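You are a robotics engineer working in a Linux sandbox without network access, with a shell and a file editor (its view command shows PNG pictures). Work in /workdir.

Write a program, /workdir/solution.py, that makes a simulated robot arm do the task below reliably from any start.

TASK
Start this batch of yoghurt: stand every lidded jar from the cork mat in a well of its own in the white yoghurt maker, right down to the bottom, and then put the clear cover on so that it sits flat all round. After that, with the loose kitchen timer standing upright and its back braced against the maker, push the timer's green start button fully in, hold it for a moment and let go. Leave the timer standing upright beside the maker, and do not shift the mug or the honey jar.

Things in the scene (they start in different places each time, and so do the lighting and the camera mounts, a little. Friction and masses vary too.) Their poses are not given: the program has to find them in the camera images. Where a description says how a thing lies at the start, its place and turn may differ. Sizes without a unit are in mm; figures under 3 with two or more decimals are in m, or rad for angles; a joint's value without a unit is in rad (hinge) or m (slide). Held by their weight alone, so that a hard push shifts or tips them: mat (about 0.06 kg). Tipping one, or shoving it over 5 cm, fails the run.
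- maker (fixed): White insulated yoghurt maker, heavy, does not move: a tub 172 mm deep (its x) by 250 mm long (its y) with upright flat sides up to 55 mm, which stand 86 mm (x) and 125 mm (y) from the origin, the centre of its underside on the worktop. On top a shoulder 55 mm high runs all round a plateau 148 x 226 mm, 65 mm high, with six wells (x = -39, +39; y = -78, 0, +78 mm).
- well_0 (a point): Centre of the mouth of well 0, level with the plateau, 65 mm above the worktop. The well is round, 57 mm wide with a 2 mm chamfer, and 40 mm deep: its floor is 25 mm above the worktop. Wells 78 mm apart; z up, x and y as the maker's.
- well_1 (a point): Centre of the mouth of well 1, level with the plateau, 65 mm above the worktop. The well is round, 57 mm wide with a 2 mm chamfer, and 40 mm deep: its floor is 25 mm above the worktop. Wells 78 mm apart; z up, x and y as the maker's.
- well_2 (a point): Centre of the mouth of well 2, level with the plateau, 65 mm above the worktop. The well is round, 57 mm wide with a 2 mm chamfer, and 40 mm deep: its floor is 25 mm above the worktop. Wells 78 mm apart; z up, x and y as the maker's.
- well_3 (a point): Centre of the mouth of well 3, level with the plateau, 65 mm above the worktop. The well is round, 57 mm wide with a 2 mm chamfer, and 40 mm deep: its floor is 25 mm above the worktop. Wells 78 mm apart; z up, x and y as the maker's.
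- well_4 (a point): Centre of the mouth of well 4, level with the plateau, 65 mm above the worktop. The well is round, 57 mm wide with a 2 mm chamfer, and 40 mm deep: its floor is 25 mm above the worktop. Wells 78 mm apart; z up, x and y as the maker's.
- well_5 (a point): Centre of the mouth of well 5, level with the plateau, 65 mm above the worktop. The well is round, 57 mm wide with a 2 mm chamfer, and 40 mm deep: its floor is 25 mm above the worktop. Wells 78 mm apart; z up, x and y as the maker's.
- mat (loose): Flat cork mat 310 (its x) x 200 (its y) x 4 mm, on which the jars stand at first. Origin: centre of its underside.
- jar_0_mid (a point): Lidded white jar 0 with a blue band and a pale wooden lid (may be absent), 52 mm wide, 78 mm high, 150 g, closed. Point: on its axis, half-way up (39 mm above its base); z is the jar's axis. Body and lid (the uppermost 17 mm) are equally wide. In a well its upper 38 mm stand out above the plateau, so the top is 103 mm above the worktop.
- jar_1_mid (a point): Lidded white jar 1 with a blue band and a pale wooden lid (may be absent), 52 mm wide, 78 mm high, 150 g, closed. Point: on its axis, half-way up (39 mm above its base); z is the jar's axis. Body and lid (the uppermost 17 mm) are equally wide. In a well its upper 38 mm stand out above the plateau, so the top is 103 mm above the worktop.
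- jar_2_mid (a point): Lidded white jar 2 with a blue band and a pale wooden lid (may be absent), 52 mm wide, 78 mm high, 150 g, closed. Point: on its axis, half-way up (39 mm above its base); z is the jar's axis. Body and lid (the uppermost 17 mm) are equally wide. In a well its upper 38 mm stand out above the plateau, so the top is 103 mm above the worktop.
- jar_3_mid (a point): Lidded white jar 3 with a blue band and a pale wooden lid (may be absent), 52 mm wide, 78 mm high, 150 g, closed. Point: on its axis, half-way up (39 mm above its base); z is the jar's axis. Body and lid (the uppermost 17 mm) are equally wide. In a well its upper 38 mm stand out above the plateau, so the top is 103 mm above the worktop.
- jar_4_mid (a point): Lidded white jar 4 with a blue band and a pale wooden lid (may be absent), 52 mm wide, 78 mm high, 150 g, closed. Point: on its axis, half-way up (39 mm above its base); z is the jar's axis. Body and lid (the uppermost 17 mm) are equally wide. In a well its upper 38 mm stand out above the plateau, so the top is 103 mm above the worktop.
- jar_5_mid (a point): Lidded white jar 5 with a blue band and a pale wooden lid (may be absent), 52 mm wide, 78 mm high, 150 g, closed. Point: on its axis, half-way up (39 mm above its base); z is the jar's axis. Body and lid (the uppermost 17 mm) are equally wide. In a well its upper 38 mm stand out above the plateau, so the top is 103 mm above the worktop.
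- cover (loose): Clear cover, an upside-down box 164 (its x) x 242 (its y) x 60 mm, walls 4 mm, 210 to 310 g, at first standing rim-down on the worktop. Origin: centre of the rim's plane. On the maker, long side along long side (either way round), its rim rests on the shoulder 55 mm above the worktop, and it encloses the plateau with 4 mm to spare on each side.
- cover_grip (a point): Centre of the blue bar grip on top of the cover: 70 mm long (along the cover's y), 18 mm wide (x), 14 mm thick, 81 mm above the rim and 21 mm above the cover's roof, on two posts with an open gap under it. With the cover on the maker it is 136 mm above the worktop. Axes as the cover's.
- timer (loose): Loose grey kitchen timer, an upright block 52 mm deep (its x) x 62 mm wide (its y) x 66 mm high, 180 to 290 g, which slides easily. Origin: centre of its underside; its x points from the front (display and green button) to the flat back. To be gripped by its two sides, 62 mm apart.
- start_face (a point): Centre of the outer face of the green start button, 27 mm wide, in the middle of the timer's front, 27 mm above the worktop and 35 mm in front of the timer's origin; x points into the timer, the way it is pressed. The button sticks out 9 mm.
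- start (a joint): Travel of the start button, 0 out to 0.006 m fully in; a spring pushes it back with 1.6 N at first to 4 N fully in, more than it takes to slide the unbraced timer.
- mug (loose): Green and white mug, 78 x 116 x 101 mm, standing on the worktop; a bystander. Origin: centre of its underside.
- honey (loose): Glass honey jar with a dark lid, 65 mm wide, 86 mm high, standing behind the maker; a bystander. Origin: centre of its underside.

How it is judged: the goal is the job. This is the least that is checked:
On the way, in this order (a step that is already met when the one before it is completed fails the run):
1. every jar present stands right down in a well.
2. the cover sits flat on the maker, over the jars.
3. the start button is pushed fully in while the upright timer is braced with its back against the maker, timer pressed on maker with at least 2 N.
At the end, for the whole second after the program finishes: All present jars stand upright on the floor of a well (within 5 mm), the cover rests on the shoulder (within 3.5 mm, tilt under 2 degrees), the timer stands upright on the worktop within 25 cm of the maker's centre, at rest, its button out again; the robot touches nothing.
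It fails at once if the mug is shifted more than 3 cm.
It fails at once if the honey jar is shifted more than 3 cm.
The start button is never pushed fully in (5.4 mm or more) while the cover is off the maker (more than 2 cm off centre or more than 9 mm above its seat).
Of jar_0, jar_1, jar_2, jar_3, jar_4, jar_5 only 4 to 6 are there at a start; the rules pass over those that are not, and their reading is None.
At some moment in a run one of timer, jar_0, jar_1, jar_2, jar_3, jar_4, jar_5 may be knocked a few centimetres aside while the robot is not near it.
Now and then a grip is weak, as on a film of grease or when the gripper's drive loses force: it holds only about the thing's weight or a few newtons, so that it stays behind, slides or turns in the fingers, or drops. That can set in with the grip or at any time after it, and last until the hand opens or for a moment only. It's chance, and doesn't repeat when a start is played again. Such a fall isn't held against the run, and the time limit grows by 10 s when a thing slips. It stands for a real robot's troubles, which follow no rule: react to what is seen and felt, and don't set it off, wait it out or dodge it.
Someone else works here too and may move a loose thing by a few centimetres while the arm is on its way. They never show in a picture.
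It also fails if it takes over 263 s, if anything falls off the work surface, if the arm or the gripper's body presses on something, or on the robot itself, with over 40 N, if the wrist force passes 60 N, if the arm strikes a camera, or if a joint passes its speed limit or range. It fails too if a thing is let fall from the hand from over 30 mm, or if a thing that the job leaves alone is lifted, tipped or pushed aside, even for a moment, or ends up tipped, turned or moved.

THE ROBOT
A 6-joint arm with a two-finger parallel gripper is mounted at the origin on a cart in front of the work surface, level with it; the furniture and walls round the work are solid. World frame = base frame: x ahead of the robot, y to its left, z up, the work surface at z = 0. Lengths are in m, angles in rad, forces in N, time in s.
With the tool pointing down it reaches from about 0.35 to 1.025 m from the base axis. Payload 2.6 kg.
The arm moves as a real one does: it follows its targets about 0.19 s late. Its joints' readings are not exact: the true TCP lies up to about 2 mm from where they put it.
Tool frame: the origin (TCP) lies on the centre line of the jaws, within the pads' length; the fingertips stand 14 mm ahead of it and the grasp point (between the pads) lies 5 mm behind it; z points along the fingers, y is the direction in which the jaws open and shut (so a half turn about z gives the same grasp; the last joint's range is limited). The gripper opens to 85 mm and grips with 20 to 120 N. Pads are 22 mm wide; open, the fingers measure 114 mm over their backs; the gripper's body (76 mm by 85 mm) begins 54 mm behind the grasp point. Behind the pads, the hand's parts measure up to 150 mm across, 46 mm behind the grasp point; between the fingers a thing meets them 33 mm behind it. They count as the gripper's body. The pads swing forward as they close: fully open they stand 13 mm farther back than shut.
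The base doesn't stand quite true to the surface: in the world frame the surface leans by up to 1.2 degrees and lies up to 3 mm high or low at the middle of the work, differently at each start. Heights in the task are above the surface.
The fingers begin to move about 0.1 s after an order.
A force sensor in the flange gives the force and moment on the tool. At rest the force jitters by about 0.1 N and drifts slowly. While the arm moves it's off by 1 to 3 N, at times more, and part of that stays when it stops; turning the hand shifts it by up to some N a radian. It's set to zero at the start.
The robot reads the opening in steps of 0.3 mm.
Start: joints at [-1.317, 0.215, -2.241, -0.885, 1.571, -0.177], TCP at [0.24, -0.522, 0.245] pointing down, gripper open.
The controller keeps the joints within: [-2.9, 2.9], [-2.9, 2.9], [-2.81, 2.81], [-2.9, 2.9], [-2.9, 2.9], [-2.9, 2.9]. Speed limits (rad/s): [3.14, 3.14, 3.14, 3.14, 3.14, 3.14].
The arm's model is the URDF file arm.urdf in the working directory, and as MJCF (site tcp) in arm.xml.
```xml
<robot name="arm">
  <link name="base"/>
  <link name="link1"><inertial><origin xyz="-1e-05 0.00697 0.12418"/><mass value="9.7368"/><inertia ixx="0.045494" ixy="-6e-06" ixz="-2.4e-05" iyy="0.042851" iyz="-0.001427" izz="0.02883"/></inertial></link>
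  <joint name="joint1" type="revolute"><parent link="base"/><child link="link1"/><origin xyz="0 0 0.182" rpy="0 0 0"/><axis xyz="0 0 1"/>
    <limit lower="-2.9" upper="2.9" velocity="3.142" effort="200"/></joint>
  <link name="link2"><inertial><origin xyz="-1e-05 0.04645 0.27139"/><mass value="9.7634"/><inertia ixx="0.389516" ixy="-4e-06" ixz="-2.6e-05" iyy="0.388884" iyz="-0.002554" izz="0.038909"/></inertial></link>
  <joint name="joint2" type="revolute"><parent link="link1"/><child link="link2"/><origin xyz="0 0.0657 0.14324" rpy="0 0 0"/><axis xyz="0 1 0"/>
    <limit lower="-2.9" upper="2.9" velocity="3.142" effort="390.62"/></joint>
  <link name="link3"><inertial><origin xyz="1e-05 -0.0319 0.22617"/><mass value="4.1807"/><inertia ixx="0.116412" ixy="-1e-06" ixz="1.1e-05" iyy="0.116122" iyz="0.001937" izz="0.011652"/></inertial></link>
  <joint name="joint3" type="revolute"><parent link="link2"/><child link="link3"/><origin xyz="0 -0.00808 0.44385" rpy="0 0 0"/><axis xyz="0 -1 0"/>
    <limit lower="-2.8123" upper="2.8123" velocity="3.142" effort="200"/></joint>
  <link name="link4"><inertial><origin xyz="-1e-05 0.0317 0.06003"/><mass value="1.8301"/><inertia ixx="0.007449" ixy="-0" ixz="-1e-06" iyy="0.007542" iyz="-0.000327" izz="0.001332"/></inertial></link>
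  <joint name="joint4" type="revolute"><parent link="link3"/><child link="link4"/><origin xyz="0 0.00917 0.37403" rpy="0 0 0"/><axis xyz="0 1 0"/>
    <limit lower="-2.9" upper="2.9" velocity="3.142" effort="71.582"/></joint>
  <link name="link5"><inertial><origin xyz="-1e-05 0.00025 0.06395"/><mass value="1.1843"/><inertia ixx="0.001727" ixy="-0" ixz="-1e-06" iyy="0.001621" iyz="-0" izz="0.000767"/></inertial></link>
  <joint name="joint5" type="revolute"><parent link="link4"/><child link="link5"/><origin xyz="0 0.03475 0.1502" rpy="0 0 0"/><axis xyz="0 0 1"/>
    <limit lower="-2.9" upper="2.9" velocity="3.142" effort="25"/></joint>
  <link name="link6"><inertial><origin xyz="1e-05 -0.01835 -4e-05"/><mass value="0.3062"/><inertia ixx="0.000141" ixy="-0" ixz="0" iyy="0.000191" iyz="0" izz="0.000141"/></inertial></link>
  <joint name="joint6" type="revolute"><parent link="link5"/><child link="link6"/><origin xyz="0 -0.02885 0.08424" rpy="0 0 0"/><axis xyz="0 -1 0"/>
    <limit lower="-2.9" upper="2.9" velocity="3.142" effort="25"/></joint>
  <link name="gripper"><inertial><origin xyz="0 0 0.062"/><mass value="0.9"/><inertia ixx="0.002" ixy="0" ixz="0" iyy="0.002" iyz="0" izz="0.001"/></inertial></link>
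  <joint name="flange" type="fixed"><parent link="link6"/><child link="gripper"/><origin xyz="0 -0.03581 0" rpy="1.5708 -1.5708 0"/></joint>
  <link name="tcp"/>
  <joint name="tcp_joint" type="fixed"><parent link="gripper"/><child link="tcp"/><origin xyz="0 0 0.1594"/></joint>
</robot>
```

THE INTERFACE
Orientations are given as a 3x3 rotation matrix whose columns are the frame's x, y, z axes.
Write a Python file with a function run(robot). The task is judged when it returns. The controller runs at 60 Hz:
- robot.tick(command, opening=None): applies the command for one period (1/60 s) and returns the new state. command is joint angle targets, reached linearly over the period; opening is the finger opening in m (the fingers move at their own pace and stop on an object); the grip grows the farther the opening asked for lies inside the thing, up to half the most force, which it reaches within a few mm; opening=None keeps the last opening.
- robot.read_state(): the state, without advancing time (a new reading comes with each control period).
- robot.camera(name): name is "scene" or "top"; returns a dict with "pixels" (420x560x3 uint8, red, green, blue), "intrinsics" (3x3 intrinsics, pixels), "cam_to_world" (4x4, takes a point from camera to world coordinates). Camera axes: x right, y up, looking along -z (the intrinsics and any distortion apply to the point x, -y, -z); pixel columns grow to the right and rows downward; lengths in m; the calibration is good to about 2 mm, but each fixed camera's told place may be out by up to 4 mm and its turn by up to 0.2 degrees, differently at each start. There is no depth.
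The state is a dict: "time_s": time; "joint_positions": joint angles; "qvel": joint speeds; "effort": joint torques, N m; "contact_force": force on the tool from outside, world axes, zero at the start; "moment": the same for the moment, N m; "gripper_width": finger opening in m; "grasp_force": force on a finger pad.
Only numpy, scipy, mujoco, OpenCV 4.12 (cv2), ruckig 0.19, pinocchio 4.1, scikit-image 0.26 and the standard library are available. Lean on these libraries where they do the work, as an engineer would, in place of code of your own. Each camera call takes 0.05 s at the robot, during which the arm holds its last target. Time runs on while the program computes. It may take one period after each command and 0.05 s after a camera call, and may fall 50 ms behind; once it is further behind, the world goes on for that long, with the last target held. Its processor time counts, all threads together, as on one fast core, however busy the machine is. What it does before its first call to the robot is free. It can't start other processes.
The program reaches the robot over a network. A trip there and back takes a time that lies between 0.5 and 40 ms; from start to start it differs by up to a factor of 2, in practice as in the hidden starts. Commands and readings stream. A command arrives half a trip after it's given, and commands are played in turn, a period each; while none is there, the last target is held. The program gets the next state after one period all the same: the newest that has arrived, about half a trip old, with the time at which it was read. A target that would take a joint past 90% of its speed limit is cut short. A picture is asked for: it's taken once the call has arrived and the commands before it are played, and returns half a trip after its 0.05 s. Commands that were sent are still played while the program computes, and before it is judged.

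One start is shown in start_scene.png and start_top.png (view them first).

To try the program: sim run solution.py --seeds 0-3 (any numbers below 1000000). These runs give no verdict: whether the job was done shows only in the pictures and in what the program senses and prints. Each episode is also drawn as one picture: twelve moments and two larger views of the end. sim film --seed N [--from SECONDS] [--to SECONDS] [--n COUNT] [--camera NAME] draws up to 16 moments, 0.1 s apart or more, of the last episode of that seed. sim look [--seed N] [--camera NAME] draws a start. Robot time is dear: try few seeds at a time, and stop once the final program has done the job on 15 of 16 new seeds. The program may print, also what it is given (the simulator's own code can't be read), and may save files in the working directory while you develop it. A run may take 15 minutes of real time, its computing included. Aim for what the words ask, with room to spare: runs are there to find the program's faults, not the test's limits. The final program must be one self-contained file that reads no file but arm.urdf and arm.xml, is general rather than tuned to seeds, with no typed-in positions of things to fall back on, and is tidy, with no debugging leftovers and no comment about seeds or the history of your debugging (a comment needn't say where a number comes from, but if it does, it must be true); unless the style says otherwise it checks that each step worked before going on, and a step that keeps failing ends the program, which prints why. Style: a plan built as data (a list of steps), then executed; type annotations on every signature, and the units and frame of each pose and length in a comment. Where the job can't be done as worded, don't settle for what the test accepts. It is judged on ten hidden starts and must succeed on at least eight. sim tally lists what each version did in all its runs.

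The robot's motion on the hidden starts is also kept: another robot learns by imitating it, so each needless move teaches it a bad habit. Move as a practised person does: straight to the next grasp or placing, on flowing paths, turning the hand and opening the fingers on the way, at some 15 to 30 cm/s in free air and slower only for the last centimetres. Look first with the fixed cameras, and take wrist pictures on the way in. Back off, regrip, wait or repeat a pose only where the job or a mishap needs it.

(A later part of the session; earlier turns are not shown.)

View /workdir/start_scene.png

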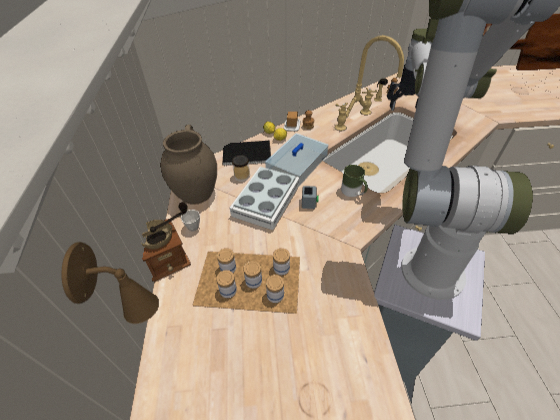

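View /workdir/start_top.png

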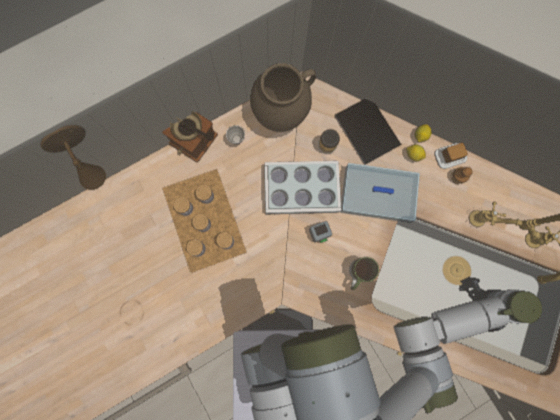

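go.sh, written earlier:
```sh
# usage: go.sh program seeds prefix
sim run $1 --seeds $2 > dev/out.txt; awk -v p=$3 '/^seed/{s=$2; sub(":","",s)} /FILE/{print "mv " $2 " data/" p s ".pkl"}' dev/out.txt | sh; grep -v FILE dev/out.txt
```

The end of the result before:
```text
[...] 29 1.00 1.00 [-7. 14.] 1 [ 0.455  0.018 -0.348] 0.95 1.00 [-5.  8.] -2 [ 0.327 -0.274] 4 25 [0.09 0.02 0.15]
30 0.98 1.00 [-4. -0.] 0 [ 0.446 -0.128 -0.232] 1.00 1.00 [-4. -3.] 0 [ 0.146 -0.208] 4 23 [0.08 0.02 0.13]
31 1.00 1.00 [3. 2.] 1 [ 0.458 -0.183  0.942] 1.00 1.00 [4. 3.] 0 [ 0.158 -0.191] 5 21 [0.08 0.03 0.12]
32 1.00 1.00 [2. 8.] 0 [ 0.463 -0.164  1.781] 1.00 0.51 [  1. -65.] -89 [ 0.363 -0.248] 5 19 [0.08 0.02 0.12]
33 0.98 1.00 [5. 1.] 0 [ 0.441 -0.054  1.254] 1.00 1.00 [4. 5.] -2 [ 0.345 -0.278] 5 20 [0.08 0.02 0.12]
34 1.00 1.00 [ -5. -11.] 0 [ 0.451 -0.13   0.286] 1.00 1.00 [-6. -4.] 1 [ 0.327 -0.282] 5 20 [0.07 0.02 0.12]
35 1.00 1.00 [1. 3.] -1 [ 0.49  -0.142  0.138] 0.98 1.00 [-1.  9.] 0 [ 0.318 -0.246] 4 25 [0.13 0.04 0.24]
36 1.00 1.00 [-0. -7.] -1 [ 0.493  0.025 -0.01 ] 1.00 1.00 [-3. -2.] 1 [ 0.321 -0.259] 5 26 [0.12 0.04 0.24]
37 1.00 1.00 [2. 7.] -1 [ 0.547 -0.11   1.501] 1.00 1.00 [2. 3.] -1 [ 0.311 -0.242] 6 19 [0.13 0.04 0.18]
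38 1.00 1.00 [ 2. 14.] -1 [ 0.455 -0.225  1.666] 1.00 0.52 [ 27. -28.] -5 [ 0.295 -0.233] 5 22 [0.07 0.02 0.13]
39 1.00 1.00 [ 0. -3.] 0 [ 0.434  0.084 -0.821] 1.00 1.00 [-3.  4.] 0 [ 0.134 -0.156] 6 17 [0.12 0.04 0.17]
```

```bash
cd /workdir; python - <<'E'
s=open('src/2_vision.py').read()
s=s.replace("rectangle(PANEL_CENTRE, PANEL_HALF, 10, grey, 10)","rectangle(PANEL_CENTRE, PANEL_HALF, 10, grey, 8)")
s=s.replace("""cv2.filter2D(dark, -1, inside) ** 2
""","""cv2.filter2D(dark, -1, inside) ** 2
    scores[np.hypot(places[..., 0], places[..., 1]) < 0.3] = 0  # the robot has olive parts too
""")
open('src/2_vision.py','w').write(s)
E
cat > src/4_job.py <<'E'

# ---------------------------------------------------------------- the kitchen

class Kitchen:
    """What is known of the things on the worktop, and the cameras that it is learnt from."""

    def __init__(self, robot: Any) -> None:
        self.robot = robot
        shots = {name: robot.camera(name) for name in ("top", "scene")}
        top, scene = views = [View(Camera(shot["intrinsics"], shot["cam_to_world"][:3, 3],
                                          shot["cam_to_world"][:3, :3]), shot["pixels"].astype(np.float32))
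                              for shot in shots.values()]
        maker = find_maker(top)
        cover, cover_support = find_bar(top, AREA_CENTRE, AREA_HALF, 0.0)
        timer, timer_support = find_timer(top, pose_at(find_button(top)), 0.05)
        fixtures = [Solid(maker, MAKER_HALF, PLATEAU), Solid(cover, COVER_HALF, COVER_HEIGHT)]
        jars = [jar for jar, support in find_jars(scene, AREA_CENTRE, AREA_HALF, MAT_TOP)
                if support > 0.45 and clearance(jar[:3], fixtures) > 0.02
                and support + fit([top], jar, jar_model, SLIDE, (4, 3, 2, 1.5))[1] > 0.95]
        if min(cover_support, timer_support) < 0.5 or not 4 <= len(jars) <= len(WELLS):
            raise Mishap(f"the cover, the timer or the jars ({len(jars)} seen) cannot be made out")

        # pose, model, what may vary, mean height of the model (m), agreement to expect (m)
        things = [(maker, maker_model, SLIDE_AND_TURN, PLATEAU, 0.0006),
                  (cover, bar_model, SLIDE_AND_TURN, BAR_TOP, 0.001),
                  (timer, timer_model, SLIDE_AND_TURN, TIMER_HEIGHT, 0.001),
                  *((jar, jar_model, SLIDE, JAR_HEIGHT / 2, 0.001) for jar in jars)]
        sightings = [np.array([fit([view], pose, model, free, (5, 3, 2, 1.5))[0][:3] + height * UP
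                               for pose, model, free, height, _ in things]) for view in views]
        self.worktop, cameras = align_cameras([view.camera for view in views], sightings,
                                              np.array([thing[4] for thing in things]))
        self.cameras = dict(zip(shots, cameras))
        starts = cameras[0].ray_to_height(top.camera.project(sightings[0]), sightings[0][:, 2:])
        top, scene = views = [View(camera, view.image) for camera, view in zip(cameras, views)]
        self.maker, self.cover, self.timer, *self.jars = [
            fit(views, np.r_[start[:2], pose[2:]], model, free, (2, 1.5))[0]
            for start, (pose, model, free, _, _) in zip(starts, things)]
        self.mug = find_mug(top, self.timer)
        self.jar_count = len(self.jars)
        self.filled: list[int] = []  # wells with a jar right down in them
        self.doubt = np.eye(2) * 0.003 ** 2  # m^2: covariance of the cameras' common level error

    def look(self, name: str) -> View:
        return View(self.cameras[name], self.robot.camera(name)["pixels"].astype(np.float32))

    def correct(self, direction: Array, error: float) -> None:
        """Take in that a thing was felt a distance (m) along a level unit vector from where it was
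        seen, by shifting the cameras and all they have shown."""
        gain = self.doubt @ direction[:2] / (direction[:2] @ self.doubt @ direction[:2] + 0.001 ** 2)
        self.doubt -= np.outer(gain, direction[:2] @ self.doubt)
        places = [self.maker, self.cover, self.timer, self.mug, *self.jars,
                  *(camera.eye for camera in self.cameras.values())]
        for place in places:
            if place is not None:
                place[:2] += gain * error

    def well(self, index: int) -> Array:
        """Pose of a jar standing right down in a well."""
        return compose(self.maker, pose_at(WELLS[index]))

    def solids(self, but: Array | None = None) -> list[Solid]:
        """All the obstacles, but for the thing with the given pose."""
        solids = [Solid(self.maker, MAKER_HALF, PLATEAU), Solid(self.cover, COVER_HALF, COVER_HEIGHT),
                  Solid(self.timer, TIMER_HALF, TIMER_HEIGHT)]
        solids += [Solid(jar, (0, 0), JAR_HEIGHT, JAR_RADIUS) for jar in self.jars + [*map(self.well, self.filled)]]
        if self.mug is not None:
            solids.append(Solid(self.mug, (0, 0), MUG_HEIGHT, MUG_RADIUS + 0.005))
        return [solid for solid in solids if solid.pose is not but]

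    def highest_between(self, start: Array, end: Array, radius: float, but: Array | None = None) -> float:
        """Height (m) of the highest thing within a radius (m) of the level line between two places."""
        track = np.linspace(start[:3], end[:3], 40) * (1, 1, 0)
        return max((solid.pose[2] + solid.height for solid in self.solids(but)
                    if solid.distance(track).min() < radius), default=0.0)

    def track_jars(self, view: View) -> None:
        """Update the places of the waiting jars that can be seen."""
        for jar in self.jars:
            found, support = fit([view], jar, jar_model, SLIDE, (2, 1.5))
            if support < 0.55:
                nearby = [(pose, support) for pose, support in find_jars(view, jar, (0.07, 0.07), jar[2])
                          if all(other is jar or apart(other, pose) > 0.03 for other in self.jars)]
                found, support = max(nearby, key=lambda match: match[1], default=(jar, 0.0))
            if support > 0.45 and apart(found, jar) > 0.002:
                jar[:] = found

    def track_cover(self, view: View) -> bool:
        """Update the pose of the level cover; returns whether it was seen."""
        found, support = find_bar(view, self.cover, (0.1, 0.1), self.cover[2])
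        found[3] = self.cover[3] + wrap(found[3] - self.cover[3], np.pi)
        if support > 0.75 and (apart(found, self.cover) > 0.004 or abs(found[3] - self.cover[3]) > 0.07):
            self.cover[:] = found
        return support > 0.75

    def track_timer(self, view: View) -> bool:
        """Update the pose of the upright timer; returns whether it was seen."""
        found, support = fit([view], self.timer, timer_model, SLIDE_AND_TURN, (2, 1.5))
        if support < 0.75:
            found, support = find_timer(view, self.timer, 0.07)
        if support > 0.75 and (apart(found, self.timer) > 0.003 or abs(wrap(found[3] - self.timer[3])) > 0.1):
            self.timer[:] = found
        return support > 0.75


# ---------------------------------------------------------------- the job

JAR_GRIP = 0.058  # m: height of the TCP above the base of a jar in the hand
JAR_OPENING, JAR_RELEASE, BAR_OPENING, TIMER_OPENING = 0.070, 0.062, 0.045, 0.080  # m
HEADROOM = 0.028  # m kept between what the hand carries, or its fingertips, and the things it passes
FINGERTIP = 0.014  # m below the TCP


@dataclass
class TimerMove:
    """A way to take the timer and brace it."""
    grip: Array  # hand pose in the timer's frame
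    take: Array  # hand pose, worktop frame
    route: list[Array]  # timer poses, worktop frame, the last with its back on the maker


class Cook:
    """The skills that the job is made of."""

    def __init__(self, robot: Any, model: mujoco.MjModel) -> None:
        self.kitchen = Kitchen(robot)
        self.arm = Arm(robot, model, self.kitchen.worktop)

    def facing(self, pose: Array, yaw: float | None = None) -> Array:
        """The same hand pose, its yaw counted to lie nearest to the present or a given one (rad)."""
        yaw = self.arm.goal[3] if yaw is None else yaw
        return np.r_[pose[:3], yaw + wrap(pose[3] - yaw), pose[4:]]

    def reach_over(self, goal: Array, opening: float, within: float) -> None:
        """Take the empty hand over the things in the way to above a hand pose, setting the opening
        (m) as it goes. Returns a distance (m) short of there."""
        arm = self.arm
        z = max(self.kitchen.highest_between(arm.goal, goal, 0.075), goal[2] + 0.02) + FINGERTIP + HEADROOM
        if arm.goal[2] < z - 0.01:
            arm.go(at_height(arm.goal, z), 0.018)
        arm.opening = opening
        end = at_height(goal, z)
        track = np.linspace(arm.goal, end, 21)
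        radii = np.hypot(track[:, 0], track[:, 1])
        if radii.min() < min(0.43, radii[0] - 0.02, radii[-1] - 0.02):
            bend = track[radii.argmin()]
            arm.go(moved(bend, bend[:3] * (1, 1, 0) * (0.47 / radii.min() - 1)), RAMP * FREE_SPEED / 2)
        arm.go(end, within)

    def come_down(self, goal: Array) -> None:
        """From above, line up with a hand pose and go down to it."""
        arm = self.arm
        arm.go(at_height(goal, arm.goal[2]), 0.008)
        while np.abs(arm.left()[3:]).max() > 0.1:
            arm.tick()
        arm.go(goal, speed=0.15)

    # jars

    def jar_grasp(self, jar: Array) -> tuple[float, Array]:
        """Cost and hand pose of the best grasp of a waiting jar: clear of the others, with little turning."""
        solids = [solid for solid in self.kitchen.solids(jar) if solid.distance(jar[:3]) < 0.09]
        outline, options = hand_outline(JAR_OPENING), []
        for turn in np.radians(np.arange(-90, 90, 15)):
            hand = pose_at(jar[:3] + JAR_GRIP * UP, self.kitchen.maker[3] + turn)
            tight = max(0.0, 0.014 - clearance(outer(hand, outline), solids))
            options.append((300 * tight + 0.3 * abs(turn) + 0.3 * abs(hand[3] - self.arm.goal[3]), hand))
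        return min(options, key=lambda option: option[0])

    def take_jar(self) -> tuple[Array, Array]:
        """Grasp the handiest waiting jar. Returns the hand's pose in its frame and its pose."""
        arm, kitchen = self.arm, self.kitchen
        jar = min(kitchen.jars, key=lambda jar: self.jar_grasp(jar)[0] + 10 * apart(jar, kitchen.maker))
        self.reach_over(self.jar_grasp(jar)[1], JAR_OPENING, 0.03)
        kitchen.track_jars(kitchen.look("scene"))
        self.come_down(self.jar_grasp(jar)[1])
        off_centre = arm.grasp(2 * JAR_RADIUS)
        across = rotation(arm.pose)[:, 1]
        error = off_centre + (arm.pose[:3] - jar[:3]) @ across
        if abs(error) < 0.007:
            kitchen.correct(across, error)
        jar[:3] += across * ((arm.pose[:3] - jar[:3]) @ across)
        jar[3] = arm.pose[3]
        return relative(jar, arm.pose), jar

    def lower_into_well(self, seat: Array) -> bool:
        """Lower the jar from above a well, feeling the way in if it meets the rim, until the hand
        is at the seat pose. Returns whether the floor was felt where it should be."""
        arm = self.arm
        for _ in range(5):
            stopped = arm.feel(at_height(arm.goal, seat[2] + 0.006), 0.035, 5.0, give=True)
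            stopped = stopped or arm.feel(at_height(arm.goal, seat[2] - 0.005), 0.018, 3.0, give=True)
            depth = seat[2] + WELL_DEPTH - arm.pose[2]
            if not stopped or depth > 0.014:
                return stopped and abs(depth - WELL_DEPTH) < 0.003
            arm.wait(0.05)
            rim = (arm.contact_point(PLATEAU) - arm.pose[:3]) * (1, 1, 0)
            arm.go(moved(arm.goal, 0.003 * UP - 0.003 * rim / np.linalg.norm(rim)))
            arm.touching = False
        raise Mishap("the jar does not find its way into the well")

    def load_jar(self) -> None:
        """Stand a waiting jar in the empty well that is farthest from the others."""
        arm, kitchen = self.arm, self.kitchen
        grip, jar = self.take_jar()
        index = max(set(range(len(WELLS))) - set(kitchen.filled), key=lambda well: apart(kitchen.well(well), jar))
        well = kitchen.well(index)
        well[3] += np.clip(jar[3] - well[3], -0.8, 0.8)
        seat = self.facing(compose(well, grip))
        z = kitchen.highest_between(jar, well, JAR_RADIUS + 0.014, jar) + HEADROOM + JAR_GRIP
        arm.go(at_height(arm.goal, z), 0.03)
        arm.go(at_height(seat, z), 0.02)
        arm.go(at_height(seat, seat[2] + WELL_DEPTH + 0.012), 0.003)
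        seated = self.lower_into_well(seat)
        arm.release(JAR_RELEASE)
        kitchen.jars = [other for other in kitchen.jars if other is not jar]
        kitchen.filled.append(index)
        if kitchen.jars:
            kitchen.track_jars(kitchen.look("scene"))

    # cover

    def bar_grasp(self) -> Array:
        """Hand pose across the cover's grip, whichever way round needs less turning."""
        cover, maker = self.kitchen.cover, self.kitchen.maker
        hands = [self.facing(compose(cover, pose_at(BAR_MIDDLE * UP, side * np.pi / 2)), 0.0) for side in (-1, 1)]
        turn = wrap(maker[3] - cover[3], np.pi)
        return min(hands, key=lambda hand: abs(hand[3] - self.arm.goal[3])
                   + 10 * (not self.arm.reaches(hand) or abs(hand[3] + turn) > 2.5))

    def fit_cover(self) -> None:
        """Put the cover on the maker."""
        arm, kitchen = self.arm, self.kitchen
        kitchen.track_cover(kitchen.look("top"))
        self.reach_over(self.bar_grasp(), BAR_OPENING, 0.01)
        kitchen.track_cover(kitchen.look("scene"))
        self.come_down(self.bar_grasp())
        arm.grasp(2 * BAR_HALF[0])
        cover = kitchen.cover
        along = rotation(arm.pose)[:, 0]
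        cover[:2] = (arm.pose[:3] + along * ((cover[:3] - arm.pose[:3]) @ along))[:2]
        cover[3] += wrap(arm.pose[3] + np.pi / 2 - cover[3], np.pi)
        grip = relative(cover, arm.pose)
        seated = pose_at(kitchen.maker[:3] + SHOULDER * UP, cover[3] + wrap(kitchen.maker[3] - cover[3], np.pi))
        seat = self.facing(compose(seated, grip))
        z = WELLS[0, 2] + JAR_HEIGHT + HEADROOM + BAR_MIDDLE
        arm.go(at_height(arm.goal, z), 0.025)
        arm.start(np.r_[arm.goal[:3], seat[3:]])
        while abs(arm.left()[3]) > 0.9:
            arm.tick()
        arm.go(at_height(seat, z), 0.01, 0.22)
        arm.go(at_height(seat, seat[2] + 0.02), 0.003, 0.12)
        self.lower_cover(seat)
        arm.release(BAR_OPENING)
        cover[:] = seated

    def lower_cover(self, seat: Array) -> None:
        """Lower the cover until the hand is at the seat pose, easing it off the plateau if it catches."""
        arm, maker = self.arm, self.kitchen.maker
        for _ in range(6):
            stopped = arm.feel(at_height(arm.goal, seat[2] - 0.006), 0.022, 5.0, give=True)
            if arm.pose[2] < seat[2] + 0.004 or not stopped:
                return
            arm.wait(0.05)
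            catch = inner(maker, arm.contact_point(PLATEAU))[:2] / COVER_HALF
            way = rotation(maker)[:, :2] @ (np.sign(catch) * (np.abs(catch) > 0.7 * np.abs(catch).max()))
            arm.go(moved(arm.goal, 0.004 * UP + 0.003 * way))
            arm.touching = False
        raise Mishap("the cover does not go down over the plateau")

    # timer

    def pressing_pose(self, timer: Array, gap: float, flip: float) -> Array:
        """Hand pose, leaning back, with the shut fingers a gap (m) before the button of a timer;
        flip (rad) is zero or a half turn."""
        lean = pose_at(BUTTON - (gap, 0, 0.002), 0.0, -0.2)
        return compose(timer, compose(lean, pose_at((-0.011, 0, FINGERTIP), flip)))

    def timer_moves(self) -> Iterator[tuple[float, TimerMove]]:
        """Ways to brace the timer against the maker's front or its free end, with their costs."""
        kitchen = self.kitchen
        timer, maker = kitchen.timer, kitchen.maker
        solids, outline = kitchen.solids(timer), hand_outline(TIMER_OPENING)
        local = inner(maker, timer[:3])
        front = pose_at((-MAKER_HALF[0] - TIMER_HALF[0], np.clip(local[1], -0.07, 0.04), 0))
        end = pose_at((-0.03, -MAKER_HALF[1] - TIMER_HALF[0], 0), np.pi / 2)
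        corners = [pose_at((-MAKER_HALF[0] - 0.07, side * (MAKER_HALF[1] + 0.07), 0)) for side in (1, -1)]
        routes = [[front], [corners[0], front], [corners[1], front], [end], [corners[1], end]]
        for route, (lean, back, up), flip in product(routes, ((0.2, 0.008, 0.05), (0.35, 0.004, 0.05), (0.0, 0.014, 0.055)),
                                                     (0.0, np.pi)):
            grip = compose(pose_at((-back, 0, up), 0.0, -lean), pose_at((0, 0, 0), flip))
            take = self.facing(compose(timer, grip), 0.0)
            braced = compose(maker, route[-1])
            braced[3] = timer[3] + wrap(braced[3] - timer[3])
            stops = [timer, *(compose(maker, corner) for corner in route[:-1]),
                     moved(braced, -0.035 * heading(braced[3]))]
            lengths = np.cumsum([0] + [apart(*pair) for pair in zip(stops, stops[1:])]) + 1e-6
            stops = [pose_at((*stop[:2], 0.0), timer[3] + (braced[3] - timer[3]) * length / lengths[-1])
                     for stop, length in zip(stops, lengths)]
            stops[0] = timer
            hand = outer(grip, outline)
            body = np.vstack([hand, grid((0, 0), TIMER_HALF, 0.026, 0.02).reshape(-1, 3)])
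            swept = np.vstack([outer(pose, body) for pair in zip(stops, stops[1:]) for pose in np.linspace(*pair, 6)]
                              + [outer(braced, hand)])
            tight = max(0.0, 0.008 - clearance(swept, solids))
            cost = 500 * tight + 5 * lengths[-1] + 0.3 * abs(braced[3] - timer[3]) + 0.3 * abs(take[3] - self.arm.goal[3])
            yield cost + abs(lean - 0.2), TimerMove(grip, take, stops[1:] + [braced])

    def best_timer_move(self) -> TimerMove:
        for _, move in sorted(self.timer_moves(), key=lambda option: option[0]):
            braced, flip = move.route[-1], move.grip[3]
            yaw = move.take[3] + braced[3] - self.kitchen.timer[3]
            hands = (move.take, at_height(move.take, 0.13), compose(braced, move.grip),
                     at_height(self.pressing_pose(braced, 0.025, flip), 0.12))
            if all(self.arm.reaches(self.facing(hand, near)) for hand, near in zip(hands, (move.take[3],) * 2 + (yaw,) * 2)):
                return move
        raise Mishap("the timer cannot be brought to the maker within the arm's range")

    def brace_timer(self) -> None:
        """Stand the timer with its back against the maker."""
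        arm, kitchen = self.arm, self.kitchen
        timer = kitchen.timer
        kitchen.track_timer(kitchen.look("scene"))
        planned, move = timer.copy(), self.best_timer_move()
        arm.go(at_height(arm.goal, arm.goal[2] + 0.035), 0.01)
        self.reach_over(move.take, TIMER_OPENING, 0.02)
        kitchen.track_timer(kitchen.look("scene"))
        if (timer != planned).any():
            move = self.best_timer_move()
        self.come_down(move.take)
        arm.grasp(2 * TIMER_HALF[1])
        arm.go(moved(arm.goal, 0.012 * UP), 0.005)
        for stop in move.route[:-1]:
            arm.go(self.facing(compose(at_height(stop, 0.012), move.grip), move.take[3] + stop[3] - timer[3]), 0.025, 0.2)
        braced = move.route[-1]
        hand, inward = self.facing(compose(braced, move.grip)), heading(braced[3])
        arm.go(moved(hand, 0.004 * UP - 0.008 * inward), 0.001)
        if not arm.feel(moved(arm.goal, 0.02 * inward), 0.015, 2.5):
            raise Mishap("the timer does not meet the maker")
        arm.start(moved(arm.goal, -0.0005 * inward), 1.0, 0.1)
        arm.feel(moved(arm.goal, -0.009 * UP), 0.015, 4.0)
        arm.release(TIMER_OPENING)
        timer[:] = braced

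    def press_start(self) -> None:
        """Push the start button fully in, hold it and let go."""
        arm, timer = self.arm, self.kitchen.timer
        flip = np.pi * (abs(wrap(arm.goal[3] - timer[3])) > np.pi / 2)
        ready = self.facing(self.pressing_pose(timer, 0.014, flip))
        inward = heading(timer[3])
        arm.go(ready, 0.012, 0.15)
        arm.opening = 0.0
        while arm.strokes or arm.state["gripper_width"] > 0.02:
            arm.tick()
        met = arm.feel(moved(ready, 0.035 * inward), 0.014, 7.0)
        depth = (arm.pose[:3] - ready[:3]) @ inward - 0.014
        pushes = []
        for _ in range(75):
            arm.tick()
            pushes.append(-arm.load[:3] @ inward)
            arm.goal[:3] += inward * np.clip(10.0 - pushes[-1], -8, 8) * 0.0006 * PERIOD
        arm.go(moved(ready, -0.005 * inward), 0.006, 0.1)
        arm.touching = False
        print('press', met, depth, np.round(pushes[::8], 1))
        if not met or min(pushes[-30:]) < 7.0 or abs(depth - BUTTON_TRAVEL) > 0.006:
            raise Mishap("the button was not felt to go fully in against the maker")

    def withdraw(self) -> None:
        """Lift the hand clear."""
        self.arm.go(at_height(self.arm.goal, 0.12))
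        self.arm.settle()


def run(robot: Any) -> None:
    model = mujoco.MjModel.from_xml_path("arm.xml")
    cook = Cook(robot, model)
    for _ in range(cook.kitchen.jar_count):
        cook.load_jar()
    cook.fit_cover()
    cook.brace_timer()
    cook.press_start()
    cook.withdraw()
E
cat > dev/hook.py <<'E'

# ---- development logging
import pickle, os, time, traceback
LOG=[];SHOTS=[];EV=[]; NOW=[0.0]
np.set_printoptions(precision=1,suppress=True,linewidth=200)
def say(*a): print('%.1f'%NOW[0],*a)
_tick=Arm.tick
def tick(s):
    try: _tick(s)
    finally: NOW[0]=s.state['time_s']; LOG.append(('',s.state,s.goal-s.left(),s.pose.copy(),s.opening,s.joints,s.load.copy()))
Arm.tick=tick
class Proxy:
    def __init__(s,r): s.r=r; s.tick=r.tick; s.read_state=r.read_state
    def camera(s,n):
        d=s.r.camera(n); SHOTS.append((NOW[0],n,d)); return d
def wrapm(cls,name,after):
    f=getattr(cls,name)
    def g(s,*a,**k):
        r=f(s,*a,**k); after(s,r,*a); return r
    setattr(cls,name,g)
COOK=[]
wrapm(Cook,'__init__',lambda s,r,*a:(COOK.append(s),EV.append(('init',pickle.dumps({k:v for k,v in vars(s.kitchen).items() if isinstance(v,(np.ndarray,list))}),[(c.intrinsics,c.eye.copy(),c.axes) for c in s.kitchen.cameras.values()])),say('jars',s.kitchen.jar_count,'tilt',np.degrees(s.kitchen.worktop[4:]),'maker',s.kitchen.maker[:2]*1e3)))
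wrapm(Arm,'grasp',lambda s,r,w:(EV.append(('grasp',NOW[0],w,r,s.pose.copy())),None))
ROW=[]
wrapm(Kitchen,'correct',lambda s,r,d,e:ROW.append('e%.1f@%.0f'%(e*1e3,np.degrees(np.arctan2(d[1],d[0])-np.pi/2))))
def lowered(s,r,seat):
    a=s.arm; EV.append(('seat',NOW[0],seat.copy(),a.pose.copy())); say(*ROW,'seat',r,(a.pose-seat)[:3]*1e3,'grip %.0f-%.0f'%a.grip_range); ROW.clear()
wrapm(Cook,'lower_into_well',lowered); wrapm(Cook,'lower_cover',lowered)
wrapm(Arm,'contact_point',lambda s,r,z:say('  contact',(r-s.pose[:3])[:2]*1e3,s.load[:3],'z %.1f'%(s.pose[2]*1e3)))
def watch(name,get):
    f=getattr(Kitchen,name)
    def g(s,v):
        a=np.array(get(s)).reshape(-1,6).copy(); r=f(s,v); b=np.array(get(s)).reshape(-1,6)
        for p,q in zip(a,b):
            if (p!=q).any(): say('  moved',name,p[:2]*1e3,(q-p)[:2]*1e3,'%.0f deg'%np.degrees(wrap(q[3]-p[3])),'hand dist %.0f'%(1e3*apart(COOK[0].arm.pose,p)))
        if r is False: say('  unseen',name)
        return r
    setattr(Kitchen,name,g)
watch('track_jars',lambda s:s.jars); watch('track_cover',lambda s:s.cover); watch('track_timer',lambda s:s.timer)
_run=run
def run(robot):
    try: _run(Proxy(robot))
    except Mishap as e: say('MISHAP',e); [robot.tick(COOK[0].arm.joints) for _ in range(60)]
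    finally:
        f=f'data/tmp_{os.getpid()}_{time.time_ns()}.pkl'; pickle.dump((LOG,SHOTS+[EV]),open(f,'wb')); print('FILE',f)
E
cat > dev/build.sh <<'E'
cat src/*.py > solution.py; cat solution.py dev/hook.py $1 > dev/x.py
E
sh dev/build.sh; time sh dev/go.sh dev/x.py 1-2 r
```

```text
seed 1: ran (24.93 s, 0.42 s of it while the program computed)
  peaks (forces smoothed over 0.04 s; joint_speed as a share of its limit): {'wrist_N': 11.68, 'joint_speed': 0.37}
  printed:
    0.0 jars 5 tilt [1.1 0.9] maker [587.   27.8]
    9.7 e-0.1@-51 seat False [ 0.6 -0.5  4.7] grip 62-63
    18.0 e-1.1@-36 seat False [ 0.6 -0.5  5.6] grip 62-63
    22.6 MISHAP the thing slipped from the hand
seed 2: ran (16.49 s, 0.17 s of it while the program computed)
  peaks (forces smoothed over 0.04 s; joint_speed as a share of its limit): {'wrist_N': 10.29, 'joint_speed': 0.2}
  printed:
    0.0 jars 6 tilt [0.6 1.5] maker [637.4 -25.9]
    9.5 e-1.4@-53 seat False [ 0.4 -0.9  5.6] grip 62-63
    14.2 MISHAP the thing slipped from the hand
seed 1 drawn, picture: /workdir/pics/film_46_1.png
seed 2 drawn, picture: /workdir/pics/film_46_2.png
2 run

real	0m56.490s
user	0m0.040s
sys	0m0.018s
```

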